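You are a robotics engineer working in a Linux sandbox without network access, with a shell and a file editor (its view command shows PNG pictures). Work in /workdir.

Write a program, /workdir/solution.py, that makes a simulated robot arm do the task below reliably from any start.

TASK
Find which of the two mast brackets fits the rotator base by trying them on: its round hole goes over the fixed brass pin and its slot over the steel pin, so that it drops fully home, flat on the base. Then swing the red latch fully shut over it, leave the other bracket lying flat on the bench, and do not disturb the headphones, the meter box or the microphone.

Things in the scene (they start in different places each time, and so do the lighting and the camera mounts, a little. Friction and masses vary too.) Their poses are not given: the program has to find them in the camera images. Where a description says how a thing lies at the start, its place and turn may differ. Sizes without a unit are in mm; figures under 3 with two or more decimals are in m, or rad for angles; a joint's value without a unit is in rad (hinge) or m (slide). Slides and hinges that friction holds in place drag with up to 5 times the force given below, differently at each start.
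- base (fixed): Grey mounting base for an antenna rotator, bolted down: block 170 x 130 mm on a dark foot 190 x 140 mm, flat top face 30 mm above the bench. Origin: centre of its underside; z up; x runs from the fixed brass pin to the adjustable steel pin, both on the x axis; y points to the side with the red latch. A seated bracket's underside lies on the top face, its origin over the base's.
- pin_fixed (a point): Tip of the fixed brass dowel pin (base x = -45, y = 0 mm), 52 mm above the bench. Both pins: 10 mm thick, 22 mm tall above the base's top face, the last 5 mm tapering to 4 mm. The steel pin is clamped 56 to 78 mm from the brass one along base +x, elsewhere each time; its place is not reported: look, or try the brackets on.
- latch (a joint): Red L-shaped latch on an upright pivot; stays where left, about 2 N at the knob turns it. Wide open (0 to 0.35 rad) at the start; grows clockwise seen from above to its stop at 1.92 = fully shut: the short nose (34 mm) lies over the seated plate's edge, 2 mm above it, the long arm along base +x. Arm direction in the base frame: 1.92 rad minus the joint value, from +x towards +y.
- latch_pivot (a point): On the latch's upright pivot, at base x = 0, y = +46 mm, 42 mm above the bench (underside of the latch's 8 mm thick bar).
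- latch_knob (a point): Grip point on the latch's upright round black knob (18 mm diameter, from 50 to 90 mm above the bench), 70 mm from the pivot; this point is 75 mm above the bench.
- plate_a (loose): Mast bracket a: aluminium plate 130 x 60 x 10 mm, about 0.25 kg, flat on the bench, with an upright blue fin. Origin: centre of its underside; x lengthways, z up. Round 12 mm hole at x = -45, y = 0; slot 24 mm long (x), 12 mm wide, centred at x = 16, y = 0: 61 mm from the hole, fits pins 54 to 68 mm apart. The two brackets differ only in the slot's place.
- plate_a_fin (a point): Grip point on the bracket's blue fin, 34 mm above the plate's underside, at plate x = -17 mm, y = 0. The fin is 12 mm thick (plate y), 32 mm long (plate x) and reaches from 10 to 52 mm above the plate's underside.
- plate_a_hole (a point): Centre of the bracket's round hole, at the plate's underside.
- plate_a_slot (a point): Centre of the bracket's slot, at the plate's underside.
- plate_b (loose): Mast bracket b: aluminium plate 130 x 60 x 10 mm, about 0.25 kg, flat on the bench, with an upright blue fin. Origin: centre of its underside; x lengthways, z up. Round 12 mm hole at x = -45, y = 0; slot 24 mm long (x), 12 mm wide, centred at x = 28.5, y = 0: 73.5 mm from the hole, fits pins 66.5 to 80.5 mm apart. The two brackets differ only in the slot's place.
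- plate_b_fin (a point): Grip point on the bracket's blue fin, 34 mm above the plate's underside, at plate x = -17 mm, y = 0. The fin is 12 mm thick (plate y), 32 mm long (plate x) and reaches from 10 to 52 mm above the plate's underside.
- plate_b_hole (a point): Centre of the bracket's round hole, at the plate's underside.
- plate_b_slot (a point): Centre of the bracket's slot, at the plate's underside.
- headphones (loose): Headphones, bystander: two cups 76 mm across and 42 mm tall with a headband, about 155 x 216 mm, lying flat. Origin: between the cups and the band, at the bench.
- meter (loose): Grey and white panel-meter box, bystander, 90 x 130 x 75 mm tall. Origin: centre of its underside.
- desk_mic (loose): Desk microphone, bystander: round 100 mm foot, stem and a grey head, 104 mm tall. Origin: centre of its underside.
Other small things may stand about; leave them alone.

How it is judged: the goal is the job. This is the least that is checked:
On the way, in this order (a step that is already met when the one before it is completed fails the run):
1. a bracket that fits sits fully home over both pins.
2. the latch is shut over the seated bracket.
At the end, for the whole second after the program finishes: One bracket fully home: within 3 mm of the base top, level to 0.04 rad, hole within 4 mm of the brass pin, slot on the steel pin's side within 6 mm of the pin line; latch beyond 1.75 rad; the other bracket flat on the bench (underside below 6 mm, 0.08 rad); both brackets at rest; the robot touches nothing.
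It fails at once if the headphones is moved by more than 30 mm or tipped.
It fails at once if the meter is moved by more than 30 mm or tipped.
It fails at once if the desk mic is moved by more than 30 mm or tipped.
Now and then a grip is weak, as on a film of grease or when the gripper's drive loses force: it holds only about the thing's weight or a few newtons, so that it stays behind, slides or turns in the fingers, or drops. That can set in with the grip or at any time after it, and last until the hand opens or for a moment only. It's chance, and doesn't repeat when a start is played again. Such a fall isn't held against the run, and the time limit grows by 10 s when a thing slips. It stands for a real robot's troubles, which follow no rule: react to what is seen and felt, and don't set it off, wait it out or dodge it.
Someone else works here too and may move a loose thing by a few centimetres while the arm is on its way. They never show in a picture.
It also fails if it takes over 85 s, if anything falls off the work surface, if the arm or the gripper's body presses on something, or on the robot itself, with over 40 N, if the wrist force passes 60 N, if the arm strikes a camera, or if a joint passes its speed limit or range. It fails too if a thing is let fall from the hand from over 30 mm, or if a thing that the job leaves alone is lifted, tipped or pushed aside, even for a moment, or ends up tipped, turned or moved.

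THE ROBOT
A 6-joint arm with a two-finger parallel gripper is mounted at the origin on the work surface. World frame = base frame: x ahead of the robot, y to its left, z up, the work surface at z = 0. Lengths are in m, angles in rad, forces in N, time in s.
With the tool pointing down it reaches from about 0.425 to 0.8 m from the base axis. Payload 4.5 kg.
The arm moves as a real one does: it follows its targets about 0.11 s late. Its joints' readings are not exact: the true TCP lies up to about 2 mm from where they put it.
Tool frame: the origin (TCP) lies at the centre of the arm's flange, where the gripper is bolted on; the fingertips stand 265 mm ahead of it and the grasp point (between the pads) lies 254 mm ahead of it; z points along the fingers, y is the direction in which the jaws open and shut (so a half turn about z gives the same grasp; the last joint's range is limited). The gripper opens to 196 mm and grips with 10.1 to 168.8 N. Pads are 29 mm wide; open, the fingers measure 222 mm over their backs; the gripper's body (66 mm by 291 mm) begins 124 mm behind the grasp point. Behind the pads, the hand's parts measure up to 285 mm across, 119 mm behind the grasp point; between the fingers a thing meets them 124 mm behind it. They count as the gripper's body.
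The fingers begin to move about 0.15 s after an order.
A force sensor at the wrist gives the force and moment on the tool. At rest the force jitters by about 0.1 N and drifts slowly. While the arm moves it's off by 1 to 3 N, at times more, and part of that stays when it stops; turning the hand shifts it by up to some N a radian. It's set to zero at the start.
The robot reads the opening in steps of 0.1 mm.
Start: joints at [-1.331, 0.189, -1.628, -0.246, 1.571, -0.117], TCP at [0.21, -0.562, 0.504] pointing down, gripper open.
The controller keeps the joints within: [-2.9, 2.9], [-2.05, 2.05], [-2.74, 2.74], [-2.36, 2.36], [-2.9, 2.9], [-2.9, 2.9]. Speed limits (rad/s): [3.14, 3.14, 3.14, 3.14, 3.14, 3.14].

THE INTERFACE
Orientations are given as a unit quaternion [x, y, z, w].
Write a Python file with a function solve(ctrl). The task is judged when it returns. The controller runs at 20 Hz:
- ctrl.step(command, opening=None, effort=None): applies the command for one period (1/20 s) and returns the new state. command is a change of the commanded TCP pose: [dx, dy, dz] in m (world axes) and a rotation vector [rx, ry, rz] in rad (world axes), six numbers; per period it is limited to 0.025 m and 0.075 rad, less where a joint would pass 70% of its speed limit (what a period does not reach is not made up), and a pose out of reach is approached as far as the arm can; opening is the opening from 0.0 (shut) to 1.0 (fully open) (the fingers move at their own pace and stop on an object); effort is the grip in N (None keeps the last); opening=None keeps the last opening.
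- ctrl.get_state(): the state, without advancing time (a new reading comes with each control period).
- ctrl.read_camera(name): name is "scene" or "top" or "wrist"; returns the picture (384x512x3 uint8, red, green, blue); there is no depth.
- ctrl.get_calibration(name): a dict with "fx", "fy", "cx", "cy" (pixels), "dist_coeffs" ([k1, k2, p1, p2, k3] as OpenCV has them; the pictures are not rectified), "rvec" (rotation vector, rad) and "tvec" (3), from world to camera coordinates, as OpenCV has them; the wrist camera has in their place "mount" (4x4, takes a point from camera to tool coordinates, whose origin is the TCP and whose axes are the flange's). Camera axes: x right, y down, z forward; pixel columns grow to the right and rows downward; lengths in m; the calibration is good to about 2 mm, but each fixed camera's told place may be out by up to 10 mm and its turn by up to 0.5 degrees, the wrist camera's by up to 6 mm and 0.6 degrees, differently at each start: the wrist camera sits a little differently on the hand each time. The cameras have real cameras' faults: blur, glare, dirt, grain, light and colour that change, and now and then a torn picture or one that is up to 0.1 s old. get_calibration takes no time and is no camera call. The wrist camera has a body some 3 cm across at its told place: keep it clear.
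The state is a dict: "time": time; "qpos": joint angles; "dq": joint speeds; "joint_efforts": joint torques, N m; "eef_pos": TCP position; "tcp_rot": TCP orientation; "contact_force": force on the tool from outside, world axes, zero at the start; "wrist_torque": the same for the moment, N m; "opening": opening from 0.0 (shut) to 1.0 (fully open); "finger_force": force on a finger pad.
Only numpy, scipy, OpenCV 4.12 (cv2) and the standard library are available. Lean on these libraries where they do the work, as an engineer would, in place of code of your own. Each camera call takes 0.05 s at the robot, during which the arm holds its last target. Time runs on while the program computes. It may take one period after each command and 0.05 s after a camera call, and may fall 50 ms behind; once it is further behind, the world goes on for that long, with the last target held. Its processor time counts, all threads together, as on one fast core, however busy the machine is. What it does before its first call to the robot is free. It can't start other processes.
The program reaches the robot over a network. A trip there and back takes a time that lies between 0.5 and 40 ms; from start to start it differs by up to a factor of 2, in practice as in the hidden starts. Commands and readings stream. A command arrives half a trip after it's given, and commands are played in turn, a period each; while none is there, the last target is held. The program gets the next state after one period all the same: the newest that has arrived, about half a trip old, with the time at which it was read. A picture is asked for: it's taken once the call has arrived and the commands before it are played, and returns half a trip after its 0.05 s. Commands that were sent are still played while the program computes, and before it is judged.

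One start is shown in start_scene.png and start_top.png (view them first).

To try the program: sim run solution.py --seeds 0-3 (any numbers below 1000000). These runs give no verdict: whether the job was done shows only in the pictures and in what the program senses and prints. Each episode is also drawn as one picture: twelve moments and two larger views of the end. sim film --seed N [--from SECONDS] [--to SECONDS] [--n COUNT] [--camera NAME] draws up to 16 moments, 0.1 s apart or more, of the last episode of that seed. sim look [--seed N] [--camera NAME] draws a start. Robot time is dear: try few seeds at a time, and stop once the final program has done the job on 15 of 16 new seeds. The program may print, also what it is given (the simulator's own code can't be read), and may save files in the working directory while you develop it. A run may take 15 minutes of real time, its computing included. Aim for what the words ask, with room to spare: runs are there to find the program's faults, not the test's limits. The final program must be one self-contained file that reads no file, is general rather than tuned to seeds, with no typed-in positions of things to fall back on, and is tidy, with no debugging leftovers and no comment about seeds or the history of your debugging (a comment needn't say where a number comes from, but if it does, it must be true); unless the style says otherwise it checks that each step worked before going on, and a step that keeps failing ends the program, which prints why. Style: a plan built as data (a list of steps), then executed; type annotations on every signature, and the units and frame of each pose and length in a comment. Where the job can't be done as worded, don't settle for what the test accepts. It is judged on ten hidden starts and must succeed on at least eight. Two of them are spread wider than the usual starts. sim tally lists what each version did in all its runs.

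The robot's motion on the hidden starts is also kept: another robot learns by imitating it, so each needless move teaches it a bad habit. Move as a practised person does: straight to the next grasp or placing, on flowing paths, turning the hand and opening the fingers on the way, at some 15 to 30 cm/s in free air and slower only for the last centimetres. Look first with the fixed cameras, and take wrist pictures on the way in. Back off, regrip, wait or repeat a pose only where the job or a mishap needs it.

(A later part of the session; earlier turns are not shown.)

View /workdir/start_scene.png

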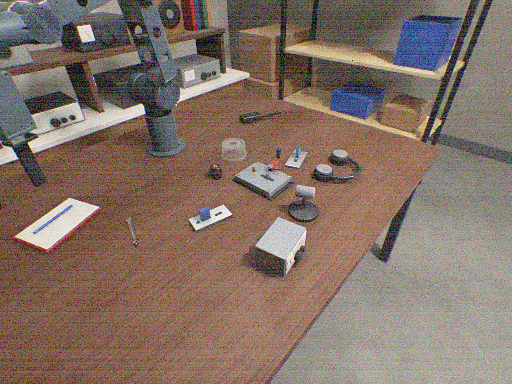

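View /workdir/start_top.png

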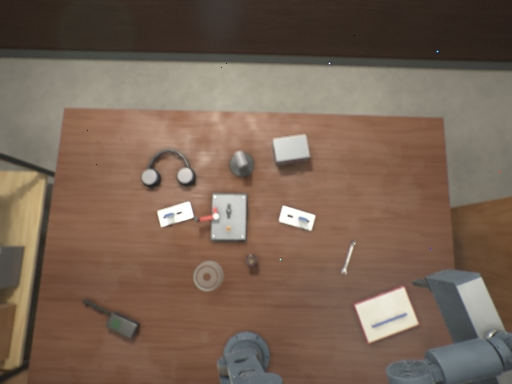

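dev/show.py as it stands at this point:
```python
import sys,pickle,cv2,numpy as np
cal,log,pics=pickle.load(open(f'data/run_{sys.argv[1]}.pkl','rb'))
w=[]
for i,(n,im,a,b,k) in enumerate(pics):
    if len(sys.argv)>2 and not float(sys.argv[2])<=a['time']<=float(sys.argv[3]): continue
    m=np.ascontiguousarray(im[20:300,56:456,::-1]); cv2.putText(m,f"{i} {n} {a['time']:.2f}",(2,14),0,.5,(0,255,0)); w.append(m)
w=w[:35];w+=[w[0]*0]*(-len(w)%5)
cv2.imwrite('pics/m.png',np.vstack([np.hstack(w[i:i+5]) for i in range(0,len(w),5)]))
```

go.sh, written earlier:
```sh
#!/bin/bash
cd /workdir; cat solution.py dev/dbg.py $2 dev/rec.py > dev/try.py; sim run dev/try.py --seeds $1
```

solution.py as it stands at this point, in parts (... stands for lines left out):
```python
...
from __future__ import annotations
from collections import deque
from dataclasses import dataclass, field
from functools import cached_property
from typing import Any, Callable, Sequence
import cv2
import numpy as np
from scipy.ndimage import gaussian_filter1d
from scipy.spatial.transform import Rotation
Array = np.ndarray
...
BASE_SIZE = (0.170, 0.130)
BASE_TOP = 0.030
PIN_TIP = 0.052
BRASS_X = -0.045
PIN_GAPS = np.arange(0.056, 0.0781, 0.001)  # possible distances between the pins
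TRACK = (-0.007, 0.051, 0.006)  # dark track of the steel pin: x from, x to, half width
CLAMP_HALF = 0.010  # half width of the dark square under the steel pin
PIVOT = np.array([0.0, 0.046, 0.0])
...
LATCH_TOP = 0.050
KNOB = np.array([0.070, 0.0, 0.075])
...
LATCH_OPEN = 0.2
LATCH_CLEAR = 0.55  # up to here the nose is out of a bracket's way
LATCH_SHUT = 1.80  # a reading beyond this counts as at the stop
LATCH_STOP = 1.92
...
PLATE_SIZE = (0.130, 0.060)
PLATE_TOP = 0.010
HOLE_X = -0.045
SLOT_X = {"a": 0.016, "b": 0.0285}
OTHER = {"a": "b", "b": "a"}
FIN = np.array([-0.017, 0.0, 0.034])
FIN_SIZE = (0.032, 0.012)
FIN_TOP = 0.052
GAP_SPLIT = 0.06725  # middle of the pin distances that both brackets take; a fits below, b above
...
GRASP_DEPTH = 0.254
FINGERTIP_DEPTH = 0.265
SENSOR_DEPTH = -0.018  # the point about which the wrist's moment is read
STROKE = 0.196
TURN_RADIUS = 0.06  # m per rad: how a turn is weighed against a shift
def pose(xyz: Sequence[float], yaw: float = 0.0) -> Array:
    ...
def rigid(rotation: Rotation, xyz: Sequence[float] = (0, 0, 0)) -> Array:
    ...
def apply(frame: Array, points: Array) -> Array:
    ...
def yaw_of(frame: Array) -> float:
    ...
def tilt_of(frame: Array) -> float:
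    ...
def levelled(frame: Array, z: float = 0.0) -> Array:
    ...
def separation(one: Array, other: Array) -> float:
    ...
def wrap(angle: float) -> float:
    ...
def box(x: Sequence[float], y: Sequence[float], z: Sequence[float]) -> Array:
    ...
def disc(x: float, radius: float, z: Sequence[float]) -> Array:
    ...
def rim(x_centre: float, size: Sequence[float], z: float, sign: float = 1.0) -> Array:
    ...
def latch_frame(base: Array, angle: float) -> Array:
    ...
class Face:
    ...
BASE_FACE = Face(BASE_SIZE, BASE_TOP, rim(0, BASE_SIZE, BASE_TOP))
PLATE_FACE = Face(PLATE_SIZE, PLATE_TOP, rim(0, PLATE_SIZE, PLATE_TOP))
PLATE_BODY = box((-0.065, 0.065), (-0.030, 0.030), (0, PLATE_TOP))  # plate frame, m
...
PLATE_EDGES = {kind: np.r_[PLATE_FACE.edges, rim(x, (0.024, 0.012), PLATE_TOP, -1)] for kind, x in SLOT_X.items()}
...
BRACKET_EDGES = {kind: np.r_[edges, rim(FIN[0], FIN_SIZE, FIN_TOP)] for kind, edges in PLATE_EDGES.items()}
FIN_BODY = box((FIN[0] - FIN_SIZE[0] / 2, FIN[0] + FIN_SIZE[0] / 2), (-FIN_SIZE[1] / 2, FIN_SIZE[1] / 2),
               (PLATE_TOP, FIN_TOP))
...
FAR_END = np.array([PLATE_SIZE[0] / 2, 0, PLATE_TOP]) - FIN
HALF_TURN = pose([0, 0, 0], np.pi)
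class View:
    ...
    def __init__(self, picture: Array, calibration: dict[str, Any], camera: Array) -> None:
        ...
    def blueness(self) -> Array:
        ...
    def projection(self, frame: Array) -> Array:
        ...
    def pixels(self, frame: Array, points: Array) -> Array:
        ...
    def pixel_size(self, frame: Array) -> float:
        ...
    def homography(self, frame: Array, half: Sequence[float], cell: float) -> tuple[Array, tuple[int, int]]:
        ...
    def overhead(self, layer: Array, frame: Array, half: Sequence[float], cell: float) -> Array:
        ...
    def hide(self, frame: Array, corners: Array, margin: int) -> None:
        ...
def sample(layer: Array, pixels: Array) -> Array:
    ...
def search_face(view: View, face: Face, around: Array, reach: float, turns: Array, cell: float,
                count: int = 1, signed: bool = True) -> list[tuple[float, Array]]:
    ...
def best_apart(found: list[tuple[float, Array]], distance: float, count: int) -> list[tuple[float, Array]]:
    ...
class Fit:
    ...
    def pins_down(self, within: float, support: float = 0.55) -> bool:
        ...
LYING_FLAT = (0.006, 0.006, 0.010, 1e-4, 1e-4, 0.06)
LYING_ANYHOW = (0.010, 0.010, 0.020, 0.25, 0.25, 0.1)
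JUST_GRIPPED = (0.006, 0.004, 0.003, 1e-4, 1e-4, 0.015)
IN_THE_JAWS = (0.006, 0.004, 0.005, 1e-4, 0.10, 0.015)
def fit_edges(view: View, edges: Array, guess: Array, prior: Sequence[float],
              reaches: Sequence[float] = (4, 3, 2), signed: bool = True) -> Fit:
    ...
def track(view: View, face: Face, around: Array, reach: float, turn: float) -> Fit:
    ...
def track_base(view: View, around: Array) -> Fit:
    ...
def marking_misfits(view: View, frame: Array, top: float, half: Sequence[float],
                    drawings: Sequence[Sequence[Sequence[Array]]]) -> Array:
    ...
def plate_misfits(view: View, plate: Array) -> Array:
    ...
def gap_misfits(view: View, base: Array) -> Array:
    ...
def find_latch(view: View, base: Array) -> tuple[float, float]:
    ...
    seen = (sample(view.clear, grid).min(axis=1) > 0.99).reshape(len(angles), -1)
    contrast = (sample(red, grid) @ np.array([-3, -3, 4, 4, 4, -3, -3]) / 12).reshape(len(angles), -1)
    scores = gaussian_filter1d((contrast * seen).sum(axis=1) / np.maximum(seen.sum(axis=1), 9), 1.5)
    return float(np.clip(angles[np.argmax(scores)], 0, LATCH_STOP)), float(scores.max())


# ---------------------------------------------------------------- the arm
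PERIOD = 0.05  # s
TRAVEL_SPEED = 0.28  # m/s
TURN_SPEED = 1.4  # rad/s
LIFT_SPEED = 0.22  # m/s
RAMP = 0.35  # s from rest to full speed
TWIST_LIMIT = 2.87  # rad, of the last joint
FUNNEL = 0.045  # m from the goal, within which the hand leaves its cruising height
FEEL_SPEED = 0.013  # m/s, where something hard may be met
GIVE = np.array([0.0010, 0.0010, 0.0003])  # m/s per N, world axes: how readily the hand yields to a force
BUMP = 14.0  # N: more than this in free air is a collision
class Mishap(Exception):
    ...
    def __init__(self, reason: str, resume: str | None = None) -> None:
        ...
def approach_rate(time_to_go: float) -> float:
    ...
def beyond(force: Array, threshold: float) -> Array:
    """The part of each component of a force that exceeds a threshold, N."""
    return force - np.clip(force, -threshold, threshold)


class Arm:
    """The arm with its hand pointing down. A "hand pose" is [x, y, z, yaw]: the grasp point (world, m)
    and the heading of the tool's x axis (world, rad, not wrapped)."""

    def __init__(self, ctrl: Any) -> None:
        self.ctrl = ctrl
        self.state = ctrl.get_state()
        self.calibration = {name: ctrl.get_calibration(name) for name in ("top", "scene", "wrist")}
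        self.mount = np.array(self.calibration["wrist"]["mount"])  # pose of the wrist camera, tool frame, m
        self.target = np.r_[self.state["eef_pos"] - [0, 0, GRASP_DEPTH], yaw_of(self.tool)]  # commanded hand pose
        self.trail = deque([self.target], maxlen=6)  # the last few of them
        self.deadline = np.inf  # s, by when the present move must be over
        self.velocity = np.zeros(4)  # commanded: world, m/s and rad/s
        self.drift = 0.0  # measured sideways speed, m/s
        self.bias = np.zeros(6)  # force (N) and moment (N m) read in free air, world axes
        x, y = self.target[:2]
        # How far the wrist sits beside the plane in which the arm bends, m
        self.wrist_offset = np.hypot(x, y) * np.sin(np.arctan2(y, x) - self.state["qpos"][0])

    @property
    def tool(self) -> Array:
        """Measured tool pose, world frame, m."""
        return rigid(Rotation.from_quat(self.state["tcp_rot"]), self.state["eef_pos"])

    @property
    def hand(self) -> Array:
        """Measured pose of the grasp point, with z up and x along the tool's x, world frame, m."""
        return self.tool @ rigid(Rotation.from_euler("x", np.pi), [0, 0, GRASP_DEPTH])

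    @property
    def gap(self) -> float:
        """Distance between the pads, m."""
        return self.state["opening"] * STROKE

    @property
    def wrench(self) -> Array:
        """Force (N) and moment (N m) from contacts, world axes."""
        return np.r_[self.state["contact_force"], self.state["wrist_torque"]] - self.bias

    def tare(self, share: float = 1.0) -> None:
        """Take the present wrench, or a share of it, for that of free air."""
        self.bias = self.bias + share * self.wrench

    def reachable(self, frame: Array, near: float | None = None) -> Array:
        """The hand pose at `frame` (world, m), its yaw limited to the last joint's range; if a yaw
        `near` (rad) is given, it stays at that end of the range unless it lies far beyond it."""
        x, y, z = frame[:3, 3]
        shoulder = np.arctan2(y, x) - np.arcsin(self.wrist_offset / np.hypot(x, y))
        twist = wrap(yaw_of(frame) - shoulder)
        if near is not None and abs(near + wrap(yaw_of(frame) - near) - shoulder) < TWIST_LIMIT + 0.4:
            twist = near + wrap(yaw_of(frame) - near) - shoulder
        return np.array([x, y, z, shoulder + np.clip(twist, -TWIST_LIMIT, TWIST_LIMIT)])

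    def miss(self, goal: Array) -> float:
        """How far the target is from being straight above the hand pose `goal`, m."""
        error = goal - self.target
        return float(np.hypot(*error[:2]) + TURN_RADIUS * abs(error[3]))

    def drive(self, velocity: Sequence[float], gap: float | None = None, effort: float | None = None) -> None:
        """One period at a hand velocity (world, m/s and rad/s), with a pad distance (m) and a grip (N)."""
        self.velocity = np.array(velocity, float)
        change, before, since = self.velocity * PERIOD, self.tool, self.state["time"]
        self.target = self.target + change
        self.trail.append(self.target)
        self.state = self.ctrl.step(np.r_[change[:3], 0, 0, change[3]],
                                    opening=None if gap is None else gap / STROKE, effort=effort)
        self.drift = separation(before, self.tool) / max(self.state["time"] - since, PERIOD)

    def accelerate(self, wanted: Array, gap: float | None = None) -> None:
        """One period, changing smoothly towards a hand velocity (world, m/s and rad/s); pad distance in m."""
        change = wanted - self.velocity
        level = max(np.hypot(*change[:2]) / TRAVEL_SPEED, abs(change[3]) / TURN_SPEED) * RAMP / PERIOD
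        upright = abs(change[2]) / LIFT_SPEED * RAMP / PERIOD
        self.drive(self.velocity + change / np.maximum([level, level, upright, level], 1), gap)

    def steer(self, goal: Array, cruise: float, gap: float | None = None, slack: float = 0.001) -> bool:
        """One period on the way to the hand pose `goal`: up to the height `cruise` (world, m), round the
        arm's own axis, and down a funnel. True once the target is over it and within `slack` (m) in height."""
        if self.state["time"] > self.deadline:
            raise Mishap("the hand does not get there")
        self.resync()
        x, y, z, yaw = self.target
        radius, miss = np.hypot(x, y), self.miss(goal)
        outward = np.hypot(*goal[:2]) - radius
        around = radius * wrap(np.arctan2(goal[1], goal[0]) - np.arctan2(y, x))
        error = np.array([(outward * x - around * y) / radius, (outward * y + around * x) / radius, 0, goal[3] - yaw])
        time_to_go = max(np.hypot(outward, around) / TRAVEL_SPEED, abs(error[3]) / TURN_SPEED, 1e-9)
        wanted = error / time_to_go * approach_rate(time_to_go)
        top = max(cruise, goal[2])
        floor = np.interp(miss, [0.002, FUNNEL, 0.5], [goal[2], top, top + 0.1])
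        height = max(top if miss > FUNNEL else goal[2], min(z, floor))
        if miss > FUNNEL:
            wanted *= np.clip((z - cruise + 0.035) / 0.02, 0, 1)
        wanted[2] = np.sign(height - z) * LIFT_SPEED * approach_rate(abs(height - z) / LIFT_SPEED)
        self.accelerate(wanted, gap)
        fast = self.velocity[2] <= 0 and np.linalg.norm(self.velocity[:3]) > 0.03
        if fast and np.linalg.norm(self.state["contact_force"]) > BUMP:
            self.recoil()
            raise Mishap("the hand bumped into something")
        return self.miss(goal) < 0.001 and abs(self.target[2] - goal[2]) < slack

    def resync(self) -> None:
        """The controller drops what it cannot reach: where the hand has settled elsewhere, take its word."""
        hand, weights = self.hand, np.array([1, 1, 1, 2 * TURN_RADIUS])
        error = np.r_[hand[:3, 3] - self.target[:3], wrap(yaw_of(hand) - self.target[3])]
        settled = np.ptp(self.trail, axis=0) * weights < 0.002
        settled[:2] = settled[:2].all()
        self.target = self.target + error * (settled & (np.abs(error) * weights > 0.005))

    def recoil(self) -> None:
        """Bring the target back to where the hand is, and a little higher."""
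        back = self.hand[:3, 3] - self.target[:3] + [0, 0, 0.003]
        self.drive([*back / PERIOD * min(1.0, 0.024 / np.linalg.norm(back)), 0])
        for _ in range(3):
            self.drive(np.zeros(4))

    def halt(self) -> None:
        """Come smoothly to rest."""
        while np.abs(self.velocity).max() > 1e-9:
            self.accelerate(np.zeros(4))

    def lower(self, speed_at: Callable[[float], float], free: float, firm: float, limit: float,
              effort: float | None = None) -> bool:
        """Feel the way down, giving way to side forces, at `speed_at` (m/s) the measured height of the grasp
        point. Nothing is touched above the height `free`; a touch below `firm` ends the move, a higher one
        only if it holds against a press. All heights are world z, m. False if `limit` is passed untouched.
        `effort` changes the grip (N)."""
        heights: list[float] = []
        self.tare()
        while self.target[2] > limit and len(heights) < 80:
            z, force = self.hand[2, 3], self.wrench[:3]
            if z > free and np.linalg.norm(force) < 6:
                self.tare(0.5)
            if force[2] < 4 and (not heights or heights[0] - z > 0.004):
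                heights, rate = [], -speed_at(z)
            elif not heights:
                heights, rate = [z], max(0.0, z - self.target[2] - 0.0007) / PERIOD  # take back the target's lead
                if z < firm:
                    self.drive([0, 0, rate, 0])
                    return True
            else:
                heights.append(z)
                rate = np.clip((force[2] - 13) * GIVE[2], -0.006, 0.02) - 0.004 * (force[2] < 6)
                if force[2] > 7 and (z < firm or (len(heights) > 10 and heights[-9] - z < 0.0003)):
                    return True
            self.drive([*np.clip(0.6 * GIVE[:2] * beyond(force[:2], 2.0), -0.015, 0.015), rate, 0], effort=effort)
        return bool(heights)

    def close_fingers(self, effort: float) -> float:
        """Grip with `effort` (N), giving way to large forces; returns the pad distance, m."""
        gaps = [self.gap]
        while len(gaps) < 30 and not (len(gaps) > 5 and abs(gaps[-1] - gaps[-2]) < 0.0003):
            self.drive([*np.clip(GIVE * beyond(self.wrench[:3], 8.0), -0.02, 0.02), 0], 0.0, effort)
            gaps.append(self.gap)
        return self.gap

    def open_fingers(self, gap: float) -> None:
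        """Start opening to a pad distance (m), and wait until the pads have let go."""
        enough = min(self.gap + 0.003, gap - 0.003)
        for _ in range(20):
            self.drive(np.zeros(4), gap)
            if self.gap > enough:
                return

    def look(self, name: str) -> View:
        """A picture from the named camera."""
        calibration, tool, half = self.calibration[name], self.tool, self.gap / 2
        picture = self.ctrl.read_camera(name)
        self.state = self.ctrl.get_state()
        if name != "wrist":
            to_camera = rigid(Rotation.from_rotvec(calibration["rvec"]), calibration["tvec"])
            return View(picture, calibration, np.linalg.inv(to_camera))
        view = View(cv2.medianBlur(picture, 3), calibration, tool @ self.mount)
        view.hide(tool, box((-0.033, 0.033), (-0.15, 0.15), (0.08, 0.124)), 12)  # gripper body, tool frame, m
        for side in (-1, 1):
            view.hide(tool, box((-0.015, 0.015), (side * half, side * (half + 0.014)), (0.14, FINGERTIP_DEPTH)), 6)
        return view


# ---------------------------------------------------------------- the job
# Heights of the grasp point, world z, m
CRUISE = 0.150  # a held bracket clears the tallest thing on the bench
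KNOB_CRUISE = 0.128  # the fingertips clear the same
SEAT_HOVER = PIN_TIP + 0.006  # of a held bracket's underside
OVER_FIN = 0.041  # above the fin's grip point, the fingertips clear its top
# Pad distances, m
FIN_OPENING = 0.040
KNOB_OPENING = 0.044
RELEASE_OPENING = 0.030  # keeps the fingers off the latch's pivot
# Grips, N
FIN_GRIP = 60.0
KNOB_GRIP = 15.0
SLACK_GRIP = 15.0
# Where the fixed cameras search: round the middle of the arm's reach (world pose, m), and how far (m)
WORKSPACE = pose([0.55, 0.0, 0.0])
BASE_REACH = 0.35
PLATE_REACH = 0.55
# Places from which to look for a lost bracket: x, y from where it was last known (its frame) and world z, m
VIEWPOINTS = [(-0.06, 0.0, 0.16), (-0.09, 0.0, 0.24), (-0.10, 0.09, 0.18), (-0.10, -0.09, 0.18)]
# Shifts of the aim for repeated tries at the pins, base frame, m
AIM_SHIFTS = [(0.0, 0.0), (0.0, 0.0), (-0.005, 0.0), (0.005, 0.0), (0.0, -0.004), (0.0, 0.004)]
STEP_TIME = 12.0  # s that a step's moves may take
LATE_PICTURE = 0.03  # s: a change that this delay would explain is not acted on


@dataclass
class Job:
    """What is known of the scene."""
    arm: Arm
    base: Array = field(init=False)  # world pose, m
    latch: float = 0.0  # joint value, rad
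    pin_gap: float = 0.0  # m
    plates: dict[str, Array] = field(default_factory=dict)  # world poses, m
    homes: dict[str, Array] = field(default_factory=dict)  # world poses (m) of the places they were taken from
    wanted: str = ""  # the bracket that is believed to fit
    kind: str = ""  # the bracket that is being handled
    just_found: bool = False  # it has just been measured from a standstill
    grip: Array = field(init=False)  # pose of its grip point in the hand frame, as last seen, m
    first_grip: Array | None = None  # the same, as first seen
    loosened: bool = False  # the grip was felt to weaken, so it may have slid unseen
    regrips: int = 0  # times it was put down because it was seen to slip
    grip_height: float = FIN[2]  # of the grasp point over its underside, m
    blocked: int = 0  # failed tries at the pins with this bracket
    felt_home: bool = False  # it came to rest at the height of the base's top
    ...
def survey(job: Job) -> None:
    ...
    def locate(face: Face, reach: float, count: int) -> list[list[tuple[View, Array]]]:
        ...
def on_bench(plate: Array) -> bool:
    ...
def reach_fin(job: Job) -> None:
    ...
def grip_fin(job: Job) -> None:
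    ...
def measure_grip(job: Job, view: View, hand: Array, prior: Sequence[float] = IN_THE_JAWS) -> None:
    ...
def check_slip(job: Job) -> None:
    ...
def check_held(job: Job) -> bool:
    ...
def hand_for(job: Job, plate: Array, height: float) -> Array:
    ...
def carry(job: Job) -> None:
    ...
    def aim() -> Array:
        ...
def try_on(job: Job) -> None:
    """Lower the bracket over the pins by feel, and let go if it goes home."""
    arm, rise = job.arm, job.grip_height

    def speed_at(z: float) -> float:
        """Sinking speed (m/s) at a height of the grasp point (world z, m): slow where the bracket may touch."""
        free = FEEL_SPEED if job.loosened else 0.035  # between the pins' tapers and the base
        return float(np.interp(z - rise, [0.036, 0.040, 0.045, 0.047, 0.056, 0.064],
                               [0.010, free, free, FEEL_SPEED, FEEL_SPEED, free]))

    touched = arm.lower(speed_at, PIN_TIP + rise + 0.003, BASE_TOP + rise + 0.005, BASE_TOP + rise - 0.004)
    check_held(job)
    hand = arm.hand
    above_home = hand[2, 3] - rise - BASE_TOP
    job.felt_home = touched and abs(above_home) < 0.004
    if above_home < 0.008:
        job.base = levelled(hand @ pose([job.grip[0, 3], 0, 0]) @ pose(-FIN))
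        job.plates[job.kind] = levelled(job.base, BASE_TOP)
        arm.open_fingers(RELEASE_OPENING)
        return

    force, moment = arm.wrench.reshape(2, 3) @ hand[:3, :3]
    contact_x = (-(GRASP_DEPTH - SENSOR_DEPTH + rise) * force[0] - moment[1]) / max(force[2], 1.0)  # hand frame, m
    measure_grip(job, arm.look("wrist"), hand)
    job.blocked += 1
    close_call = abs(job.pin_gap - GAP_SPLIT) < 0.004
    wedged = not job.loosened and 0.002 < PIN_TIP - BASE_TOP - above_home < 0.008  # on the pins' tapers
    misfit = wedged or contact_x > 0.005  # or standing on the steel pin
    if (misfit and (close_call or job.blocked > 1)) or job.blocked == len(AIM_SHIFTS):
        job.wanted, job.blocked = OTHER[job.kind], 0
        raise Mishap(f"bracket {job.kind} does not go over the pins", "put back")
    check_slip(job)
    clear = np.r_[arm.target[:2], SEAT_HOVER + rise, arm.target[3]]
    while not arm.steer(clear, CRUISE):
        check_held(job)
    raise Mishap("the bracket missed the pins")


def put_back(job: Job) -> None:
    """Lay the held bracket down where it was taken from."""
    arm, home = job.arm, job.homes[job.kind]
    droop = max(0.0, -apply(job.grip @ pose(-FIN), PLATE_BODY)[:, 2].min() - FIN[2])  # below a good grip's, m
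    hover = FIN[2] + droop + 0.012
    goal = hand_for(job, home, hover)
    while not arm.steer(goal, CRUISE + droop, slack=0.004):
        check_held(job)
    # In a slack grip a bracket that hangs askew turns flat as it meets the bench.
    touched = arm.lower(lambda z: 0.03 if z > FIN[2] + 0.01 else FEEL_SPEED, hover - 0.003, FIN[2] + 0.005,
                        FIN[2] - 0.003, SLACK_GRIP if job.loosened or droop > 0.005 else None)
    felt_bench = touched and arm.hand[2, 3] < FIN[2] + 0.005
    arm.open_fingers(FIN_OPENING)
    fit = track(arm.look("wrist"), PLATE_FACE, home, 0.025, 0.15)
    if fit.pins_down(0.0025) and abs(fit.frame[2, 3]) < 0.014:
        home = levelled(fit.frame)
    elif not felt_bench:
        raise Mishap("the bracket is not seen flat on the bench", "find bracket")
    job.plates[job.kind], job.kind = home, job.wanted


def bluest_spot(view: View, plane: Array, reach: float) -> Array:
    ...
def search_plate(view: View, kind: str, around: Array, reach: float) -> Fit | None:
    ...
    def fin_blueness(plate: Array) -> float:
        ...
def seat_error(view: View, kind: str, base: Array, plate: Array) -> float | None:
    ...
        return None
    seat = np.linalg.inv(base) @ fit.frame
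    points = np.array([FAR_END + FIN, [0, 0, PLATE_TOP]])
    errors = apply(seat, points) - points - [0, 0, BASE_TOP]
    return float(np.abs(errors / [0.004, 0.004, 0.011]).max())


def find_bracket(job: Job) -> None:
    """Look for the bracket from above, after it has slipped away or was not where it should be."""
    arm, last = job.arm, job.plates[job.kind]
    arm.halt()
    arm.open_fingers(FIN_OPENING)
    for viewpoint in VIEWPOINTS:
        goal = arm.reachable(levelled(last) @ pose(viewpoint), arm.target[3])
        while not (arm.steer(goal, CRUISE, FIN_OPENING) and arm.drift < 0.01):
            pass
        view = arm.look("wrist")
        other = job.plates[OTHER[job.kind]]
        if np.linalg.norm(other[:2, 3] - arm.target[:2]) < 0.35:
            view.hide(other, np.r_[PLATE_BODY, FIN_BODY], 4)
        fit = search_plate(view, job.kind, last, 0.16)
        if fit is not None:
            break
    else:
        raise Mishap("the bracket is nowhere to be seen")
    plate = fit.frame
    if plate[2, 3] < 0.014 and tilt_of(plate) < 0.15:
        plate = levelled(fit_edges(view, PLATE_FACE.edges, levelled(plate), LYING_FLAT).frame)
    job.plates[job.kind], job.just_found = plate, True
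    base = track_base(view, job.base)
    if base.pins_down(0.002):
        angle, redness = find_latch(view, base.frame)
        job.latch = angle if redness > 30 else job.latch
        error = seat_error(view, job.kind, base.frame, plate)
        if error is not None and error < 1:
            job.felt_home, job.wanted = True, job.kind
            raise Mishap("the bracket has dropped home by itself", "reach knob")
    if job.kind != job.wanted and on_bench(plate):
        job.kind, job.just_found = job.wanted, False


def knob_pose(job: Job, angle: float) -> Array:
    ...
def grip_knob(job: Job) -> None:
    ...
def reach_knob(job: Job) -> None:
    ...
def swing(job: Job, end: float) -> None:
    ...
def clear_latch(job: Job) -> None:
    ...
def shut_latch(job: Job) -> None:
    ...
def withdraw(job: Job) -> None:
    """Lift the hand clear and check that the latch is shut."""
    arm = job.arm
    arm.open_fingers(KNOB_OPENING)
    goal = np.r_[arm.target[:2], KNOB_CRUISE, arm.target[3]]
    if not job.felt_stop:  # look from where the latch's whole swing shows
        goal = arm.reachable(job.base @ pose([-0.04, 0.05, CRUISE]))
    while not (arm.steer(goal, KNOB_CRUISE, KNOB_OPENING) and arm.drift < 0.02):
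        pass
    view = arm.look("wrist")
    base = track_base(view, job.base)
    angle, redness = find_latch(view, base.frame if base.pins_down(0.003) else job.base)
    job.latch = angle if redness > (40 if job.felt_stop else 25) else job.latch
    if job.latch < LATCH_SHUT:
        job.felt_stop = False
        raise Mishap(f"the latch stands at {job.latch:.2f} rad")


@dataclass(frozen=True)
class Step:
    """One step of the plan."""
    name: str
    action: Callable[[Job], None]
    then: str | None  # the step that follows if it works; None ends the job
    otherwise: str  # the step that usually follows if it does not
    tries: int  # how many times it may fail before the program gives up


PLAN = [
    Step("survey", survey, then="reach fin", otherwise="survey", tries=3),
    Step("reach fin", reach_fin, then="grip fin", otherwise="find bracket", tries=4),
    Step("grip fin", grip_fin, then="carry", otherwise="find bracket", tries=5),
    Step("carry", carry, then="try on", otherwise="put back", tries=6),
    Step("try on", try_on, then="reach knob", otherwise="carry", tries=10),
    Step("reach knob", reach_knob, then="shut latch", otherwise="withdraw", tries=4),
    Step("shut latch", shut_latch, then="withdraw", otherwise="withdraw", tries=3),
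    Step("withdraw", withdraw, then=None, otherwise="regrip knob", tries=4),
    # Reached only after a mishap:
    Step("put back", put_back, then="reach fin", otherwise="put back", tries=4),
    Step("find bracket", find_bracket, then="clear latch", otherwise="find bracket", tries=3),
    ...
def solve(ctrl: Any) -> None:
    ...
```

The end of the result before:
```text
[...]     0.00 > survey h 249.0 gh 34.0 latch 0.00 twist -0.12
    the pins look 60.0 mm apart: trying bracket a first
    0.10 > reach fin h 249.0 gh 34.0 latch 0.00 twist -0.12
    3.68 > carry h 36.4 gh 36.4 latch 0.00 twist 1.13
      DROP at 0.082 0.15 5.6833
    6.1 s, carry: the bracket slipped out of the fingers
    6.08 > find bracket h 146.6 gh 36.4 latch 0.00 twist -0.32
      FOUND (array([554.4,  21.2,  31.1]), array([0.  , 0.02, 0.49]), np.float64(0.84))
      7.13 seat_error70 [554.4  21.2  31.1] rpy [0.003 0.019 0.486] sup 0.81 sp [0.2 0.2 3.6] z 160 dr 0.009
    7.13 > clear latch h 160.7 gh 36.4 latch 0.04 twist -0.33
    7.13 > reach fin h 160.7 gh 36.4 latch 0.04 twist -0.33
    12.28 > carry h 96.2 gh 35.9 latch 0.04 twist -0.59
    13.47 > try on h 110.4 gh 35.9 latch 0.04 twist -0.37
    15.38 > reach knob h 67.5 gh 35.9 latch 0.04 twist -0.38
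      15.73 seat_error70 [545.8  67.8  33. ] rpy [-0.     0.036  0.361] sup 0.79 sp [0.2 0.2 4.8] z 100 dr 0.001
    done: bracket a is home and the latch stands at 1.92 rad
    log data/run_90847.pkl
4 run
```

```bash
cd /workdir; python3 dev/show.py 40386 7.5 13; sim film --seed 34 --from 7.5 --to 8.7 --n 8 --camera wrist; cp $(ls -t pics/part_* | head -1) pics/p.png
```

View /workdir/pics/m.png

View /workdir/pics/p.png

```text
picture: /workdir/pics/part_2_34.png
```

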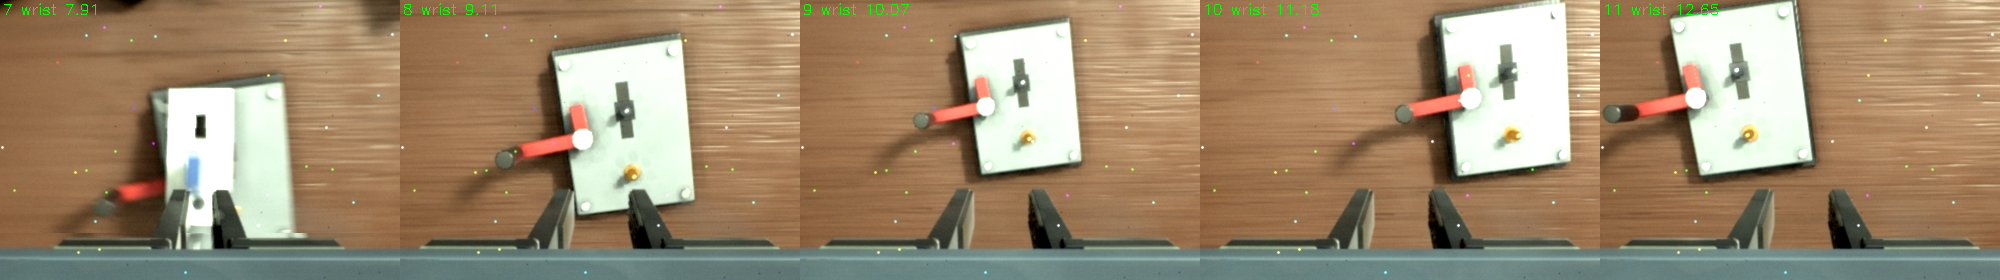

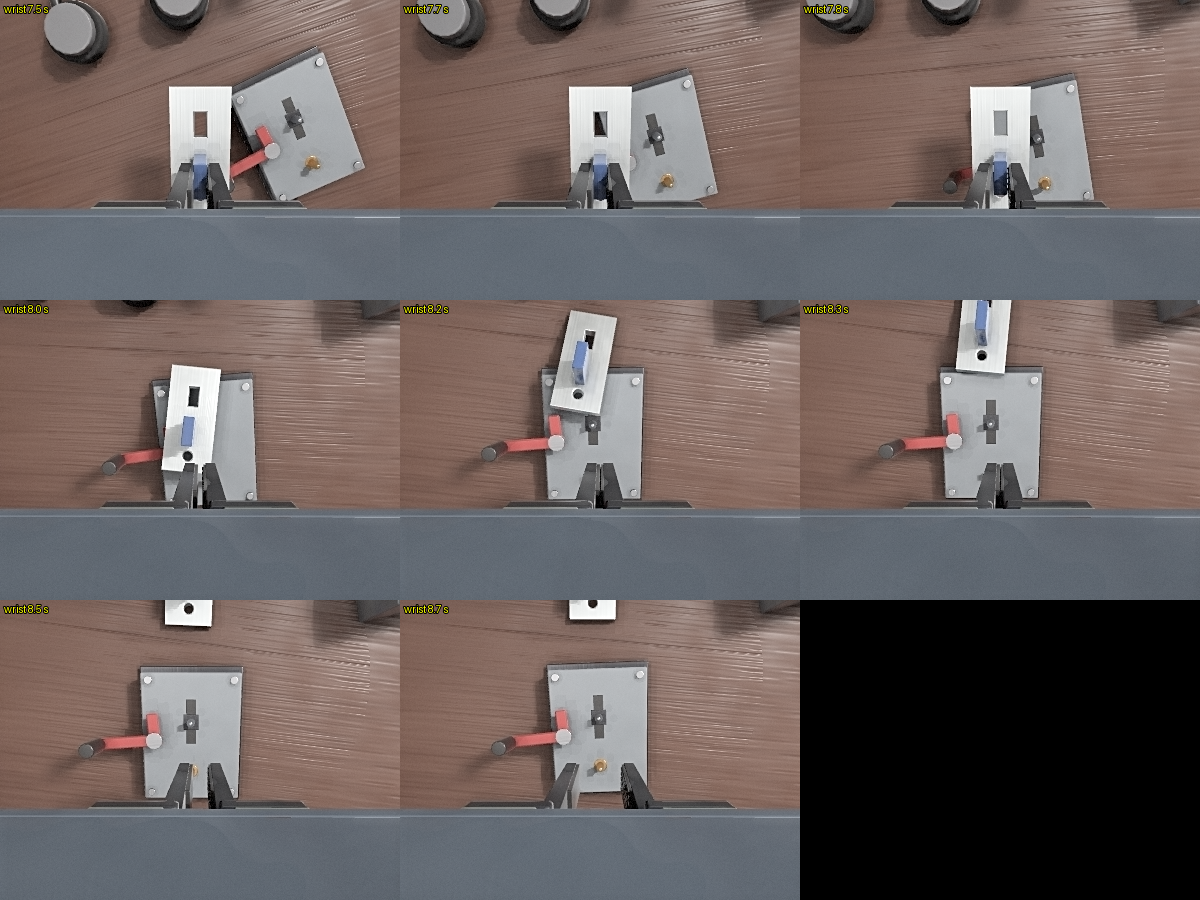

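```bash
cd /workdir; python3 - <<'E'
exec(open('dev/ed.py').read())
between("def find_bracket","    plate = fit.frame\n",'''def look_past_other(job: Job, name: str) -> View:
    """A picture from the named camera, with the bracket that is not being handled masked out."""
    view, other = job.arm.look(name), job.plates[OTHER[job.kind]]
    if view.pixel_size(other) > 0:
        view.hide(other, np.r_[PLATE_BODY, FIN_BODY], 3)
    return view


def spot_plate(job: Job, last: Array) -> Array:
    """World pose (m) at which a fixed camera sees the handled bracket's outline, or else `last`."""
    around, turns = levelled(WORKSPACE @ pose([0, 0, 0], yaw_of(last))), np.linspace(-np.pi / 2, np.pi / 2, 25)
    found = [search_face(look_past_other(job, name), PLATE_FACE, around, PLATE_REACH, turns, 0.005)[0]
             for name in ("top", "scene")]
    score, place = max(found, key=lambda item: item[0])
    return place if score > 0.65 else last


def find_bracket(job: Job) -> None:
    """Look for the bracket from above, after it has slipped away or was not where it should be."""
    arm, last = job.arm, levelled(job.plates[job.kind])
    arm.halt()
    arm.open_fingers(FIN_OPENING)
    for viewpoint in VIEWPOINTS:
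        goal = arm.reachable(last @ pose(viewpoint), arm.target[3])
        goal[:2] *= np.clip(np.hypot(*goal[:2]), *ARM_REACH) / np.hypot(*goal[:2])
        while not (arm.steer(goal, CRUISE, FIN_OPENING) and arm.drift < 0.01):
            pass
        view = look_past_other(job, "wrist")
        fit = search_plate(view, job.kind, last, 0.16)
        if fit is not None:
            break
        last = spot_plate(job, last)
    else:
        raise Mishap("the bracket is nowhere to be seen lying fin up")
''')
rep("around, turns = levelled(WORKSPACE @ pose([0, 0, 0], yaw_of(last))), np","around, turns = pose(WORKSPACE[:3, 3], yaw_of(last)), np")
rep("VIEWPOINTS = [(-0.06, 0.0, 0.16), (-0.09, 0.0, 0.24), (-0.10, 0.09, 0.18), (-0.10, -0.09, 0.18)]","VIEWPOINTS = [(-0.06, 0.0, 0.16), (-0.07, 0.0, 0.22), (-0.09, 0.09, 0.18), (0.03, -0.09, 0.22)]")
rep("PERIOD = 0.05  # s\n","PERIOD = 0.05  # s\nARM_REACH = (0.40, 0.78)  # m from the arm's axis\n")
rep('otherwise="find bracket", tries=3)','otherwise="find bracket", tries=4)')
rep('''              effort: float | None = None) -> bool:
        """Feel''','''              watch: Callable[[], object] = lambda: None, effort: float | None = None) -> bool:
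        """Feel''')
rep("`effort` changes the grip (N).","`watch` is called every period, and `effort` changes the grip (N).")
rep("            z, force = self.hand[2, 3], self.wrench[:3]\n","            watch()\n            z, force = self.hand[2, 3], self.wrench[:3]\n")
rep('''BASE_TOP + rise + 0.005, BASE_TOP + rise - 0.004)
    check_held(job)
''','''BASE_TOP + rise + 0.005, BASE_TOP + rise - 0.004,
                        lambda: check_held(job))
''')
rep("FIN[2] - 0.003, SLACK_GRIP if","FIN[2] - 0.003, lambda: check_held(job),\n                        SLACK_GRIP if")
between("    close_call = abs","        raise Mishap(f\"bracket {job.kind} does not",'''    wedged = not job.loosened and 0.002 < PIN_TIP - BASE_TOP - above_home < 0.008  # on the pins' tapers
    on_steel_pin = contact_x > 0.005 and abs(job.pin_gap - GAP_SPLIT) < 0.004  # and the choice was a close call
    if (wedged or on_steel_pin) and not job.swapped or job.blocked == len(AIM_SHIFTS):
        job.wanted, job.blocked, job.swapped = OTHER[job.kind], 0, True
''')
rep("    felt_home: bool","    swapped: bool = False  # the first choice has been given up\n    felt_home: bool")
rep('otherwise="carry", tries=10','otherwise="carry", tries=14')
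save()
E
F='grep -v measure_grip\|track_base74\|reach_fin48\|drawn\|printed\|latch.\[\|grip.fin.h\|withdraw.h\|shut.latch.h'
(cat dev/inj_drop.py; echo 'DISTS=[.13]') > dev/i.py; dev/go.sh 34 dev/i.py | $F
(cat dev/inj_drop.py; echo 'DISTS=[.05]') > dev/i.py; dev/go.sh 12,36,37 dev/i.py | $F
sed 's/_E=\[.*/_E=(0,.006)/' dev/inj_aim.py > dev/i.py; dev/go.sh 30 dev/i.py | $F
```

```text
seed 34: ran (29.1 s, 0.85 s of it while the program computed)
  peaks (forces smoothed over 0.04 s; joint_speed as a share of its limit): {'wrist_N': 14.22, 'joint_speed': 0.41}
    0.00 > survey h 249.0 gh 34.0 latch 0.00 twist -0.12
    the pins look 68.3 mm apart: trying bracket b first
    0.10 > reach fin h 249.0 gh 34.0 latch 0.26 twist -0.12
    5.88 > carry h 36.7 gh 36.7 latch 0.26 twist 1.32
      DROP at 0.127 0.151 7.3917
    7.8 s, carry: the bracket slipped out of the fingers
    7.79 > find bracket h 150.5 gh 36.7 latch 0.26 twist 0.10
      FOUND None
      FOUND (array([695.3, 153.3,  -0.8]), array([-0.02, -0.  ,  0.15]), np.float64(0.99))
      10.70 find_bracket48 [695.3 153.6  -1.4] rpy [-0.    -0.     0.149] sup 1.00 sp [0.2 0.2 3.7] z 220 dr 0.003
    10.70 > clear latch h 220.8 gh 36.7 latch 0.26 twist -0.02
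    10.70 > reach fin h 220.8 gh 36.7 latch 0.26 twist -0.02
    12.73 > carry h 36.4 gh 36.4 latch 0.26 twist -0.04
    13.3 s, carry: the bracket slid or turned in the fingers
    13.33 > put back h 111.6 gh 36.4 latch 0.26 twist -0.04
      17.58 put_back48 [500.3 402.5   3.6] rpy [-0.    -0.    -0.719] sup 1.00 sp [0.5 0.2 5. ] z 37 dr 0.002
    17.58 > reach fin h 37.3 gh 36.4 latch 0.26 twist 1.31
    18.09 > carry h 35.7 gh 35.7 latch 0.26 twist 1.31
    20.60 > try on h 103.9 gh 35.7 latch 0.26 twist -0.01
    22.65 > reach knob h 65.4 gh 35.7 latch 0.26 twist -0.00
      23.00 seat_error70 [474.3 126.8  32.6] rpy [-0.     0.04   0.116] sup 0.90 sp [0.2 0.1 4.1] z 98 dr 0.001
    done: bracket b is home and the latch stands at 1.92 rad
    log data/run_40386.pkl
1 run
seed 12: stopped at 24.10 s: the force at the wrist passed 60 N (24.1 s, 4.23 s of it while the program computed)
  peaks (forces smoothed over 0.04 s; joint_speed as a share of its limit): {'wrist_N': 61.37, 'joint_speed': 0.27}
    0.00 > survey h 249.0 gh 34.0 latch 0.00 twist -0.12
    the pins look 64.8 mm apart: trying bracket a first
    0.10 > reach fin h 249.0 gh 34.0 latch 0.06 twist -0.12
    5.29 > carry h 35.4 gh 35.4 latch 0.06 twist 0.97
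      DROP at 0.037 0.146 6.9
    7.3 s, carry: the bracket slipped out of the fingers
    7.35 > find bracket h 116.2 gh 35.4 latch 0.06 twist 0.23
      FOUND None
      FOUND None
      FOUND None
      FOUND None
    13.4 s, find bracket: the bracket is nowhere to be seen lying fin up
    13.40 > find bracket h 220.9 gh 35.4 latch 0.06 twist 0.07
      FOUND None
      FOUND None
      FOUND None
      FOUND None
    19.0 s, find bracket: the bracket is nowhere to be seen lying fin up
    18.97 > find bracket h 220.8 gh 35.4 latch 0.06 twist 0.07
      FOUND None
      FOUND None
      FOUND (array([593.6,  78.8, -11.9]), array([-0.01, -0.  , -0.28]), np.float64(0.71))
      22.54 find_bracket48 [591.1  81.8   2.6] rpy [ 0.    -0.    -0.281] sup 0.73 sp [0.5 0.4 4.2] z 180 dr 0.010
      22.54 seat_error70 [593.5  79.  -12.1] rpy [-0.     0.004 -0.282] sup 0.69 sp [0.3 0.3 4.6] z 180 dr 0.010
    22.54 > clear latch h 180.8 gh 35.4 latch 0.08 twist 0.45
    22.54 > reach fin h 180.8 gh 35.4 latch 0.08 twist 0.45
seed 36: stopped at 25.88 s: the force at the wrist passed 60 N (25.88 s, 1.55 s of it while the program computed)
  peaks (forces smoothed over 0.04 s; joint_speed as a share of its limit): {'wrist_N': 65.64, 'joint_speed': 0.29}
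    0.00 > survey h 249.0 gh 34.0 latch 0.00 twist -0.12
    the pins look 70.1 mm apart: trying bracket b first
    0.11 > reach fin h 249.0 gh 34.0 latch 0.18 twist -0.12
    3.68 > carry h 36.2 gh 36.2 latch 0.18 twist -0.09
      DROP at 0.03 0.144 4.9417
    5.4 s, carry: the bracket slipped out of the fingers
    5.39 > find bracket h 115.4 gh 36.2 latch 0.18 twist -0.08
      FOUND None
      FOUND None
      FOUND None
      FOUND (array([582. , -31.9,  48.7]), array([0.22, 0.23, 0.16]), np.float64(0.87))
      10.86 seat_error70 [582.3 -32.5  50.8] rpy [0.22  0.233 0.165] sup 0.85 sp [0.6 0.3 8.1] z 220 dr 0.010
    10.86 > clear latch h 220.9 gh 36.2 latch 0.18 twist -0.22
    10.86 > reach fin h 220.9 gh 36.2 latch 0.18 twist -0.22
    16.01 > carry h 115.5 gh 36.7 latch 0.18 twist -0.35
    16.87 > try on h 95.6 gh 36.7 latch 0.18 twist -0.07
    18.9 s, try on: the bracket missed the pins
    18.92 > carry h 89.2 gh 36.7 latch 0.18 twist -0.07
    19.18 > try on h 95.1 gh 36.7 latch 0.18 twist -0.07
    21.2 s, try on: the bracket missed the pins
    21.23 > carry h 89.3 gh 36.7 latch 0.18 twist -0.07
    21.48 > try on h 96.6 gh 36.7 latch 0.18 twist -0.07
    24.3 s, try on: the bracket missed the pins
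    24.33 > carry h 83.8 gh 36.7 latch 0.18 twist -0.07
    24.78 > try on h 89.2 gh 36.7 latch 0.18 twist -0.07
seed 37: stopped at 5.70 s: the force at the wrist passed 60 N (5.7 s, 0.17 s of it while the program computed)
  peaks (forces smoothed over 0.04 s; joint_speed as a share of its limit): {'wrist_N': 63.91, 'joint_speed': 0.24}
    0.00 > survey h 249.0 gh 34.0 latch 0.00 twist -0.12
    the pins look 63.4 mm apart: trying bracket a first
    0.11 > reach fin h 249.0 gh 34.0 latch 0.16 twist -0.12
    2.77 > carry h 35.3 gh 35.3 latch 0.16 twist 0.71
      DROP at 0.034 0.146 5.0833
    5.5 s, carry: the bracket slipped out of the fingers
    5.54 > find bracket h 115.3 gh 35.3 latch 0.16 twist -0.18
3 run
seed 30: ran (22.38 s, 0.17 s of it while the program computed)
  peaks (forces smoothed over 0.04 s; joint_speed as a share of its limit): {'wrist_N': 18.79, 'joint_speed': 0.53}
    0.00 > survey h 249.0 gh 34.0 latch 0.00 twist -0.12
    the pins look 73.8 mm apart: trying bracket b first
    0.11 > reach fin h 249.0 gh 34.0 latch 0.30 twist -0.12
    3.48 > carry h 35.2 gh 35.2 latch 0.30 twist 2.56
    7.30 > try on h 104.6 gh 35.2 latch 0.30 twist -0.15
      lower (0, 0.006) True 87.2 [1.4 0.1 8.5] [-0.01 -0.4  -0.02] cx -2
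    8.6 s, try on: the bracket missed the pins
    8.55 > carry h 89.2 gh 35.2 latch 0.30 twist -0.15
    8.81 > try on h 93.5 gh 35.2 latch 0.30 twist -0.15
      lower (0, 0.006) True 87.2 [ 1.2 -0.2  7.7] [-0.   -0.38 -0.01] cx 1
    10.1 s, try on: the bracket missed the pins
    10.11 > carry h 89.3 gh 35.2 latch 0.30 twist -0.15
    10.36 > try on h 94.0 gh 35.2 latch 0.30 twist -0.15
      lower (0, 0.006) True 87.3 [ 1.6 -0.2  7.4] [-0.02 -0.38 -0.01] cx -17
    11.7 s, try on: the bracket missed the pins
    11.67 > carry h 89.2 gh 35.2 latch 0.30 twist -0.15
    12.12 > try on h 94.1 gh 35.2 latch 0.30 twist -0.15
      lower (0, 0.006) True 87.3 [1.3 0.3 7.6] [-0.01 -0.33 -0.  ] cx -10
    13.4 s, try on: the bracket missed the pins
    13.43 > carry h 89.2 gh 35.2 latch 0.30 twist -0.15
    13.88 > try on h 93.9 gh 35.2 latch 0.30 twist -0.15
      lower (0, 0.006) True 65.4 [-10.8  -5.6  14.8] [-1.35  3.11  0.19] cx 13
    15.88 > reach knob h 65.3 gh 35.2 latch 0.30 twist -0.16
      16.28 seat_error70 [529.7  28.6  34.2] rpy [0.    0.031 0.083] sup 0.92 sp [0.3 0.2 4.9] z 106 dr 0.001
    done: bracket b is home and the latch stands at 1.92 rad
    log data/run_87752.pkl
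1 run
```

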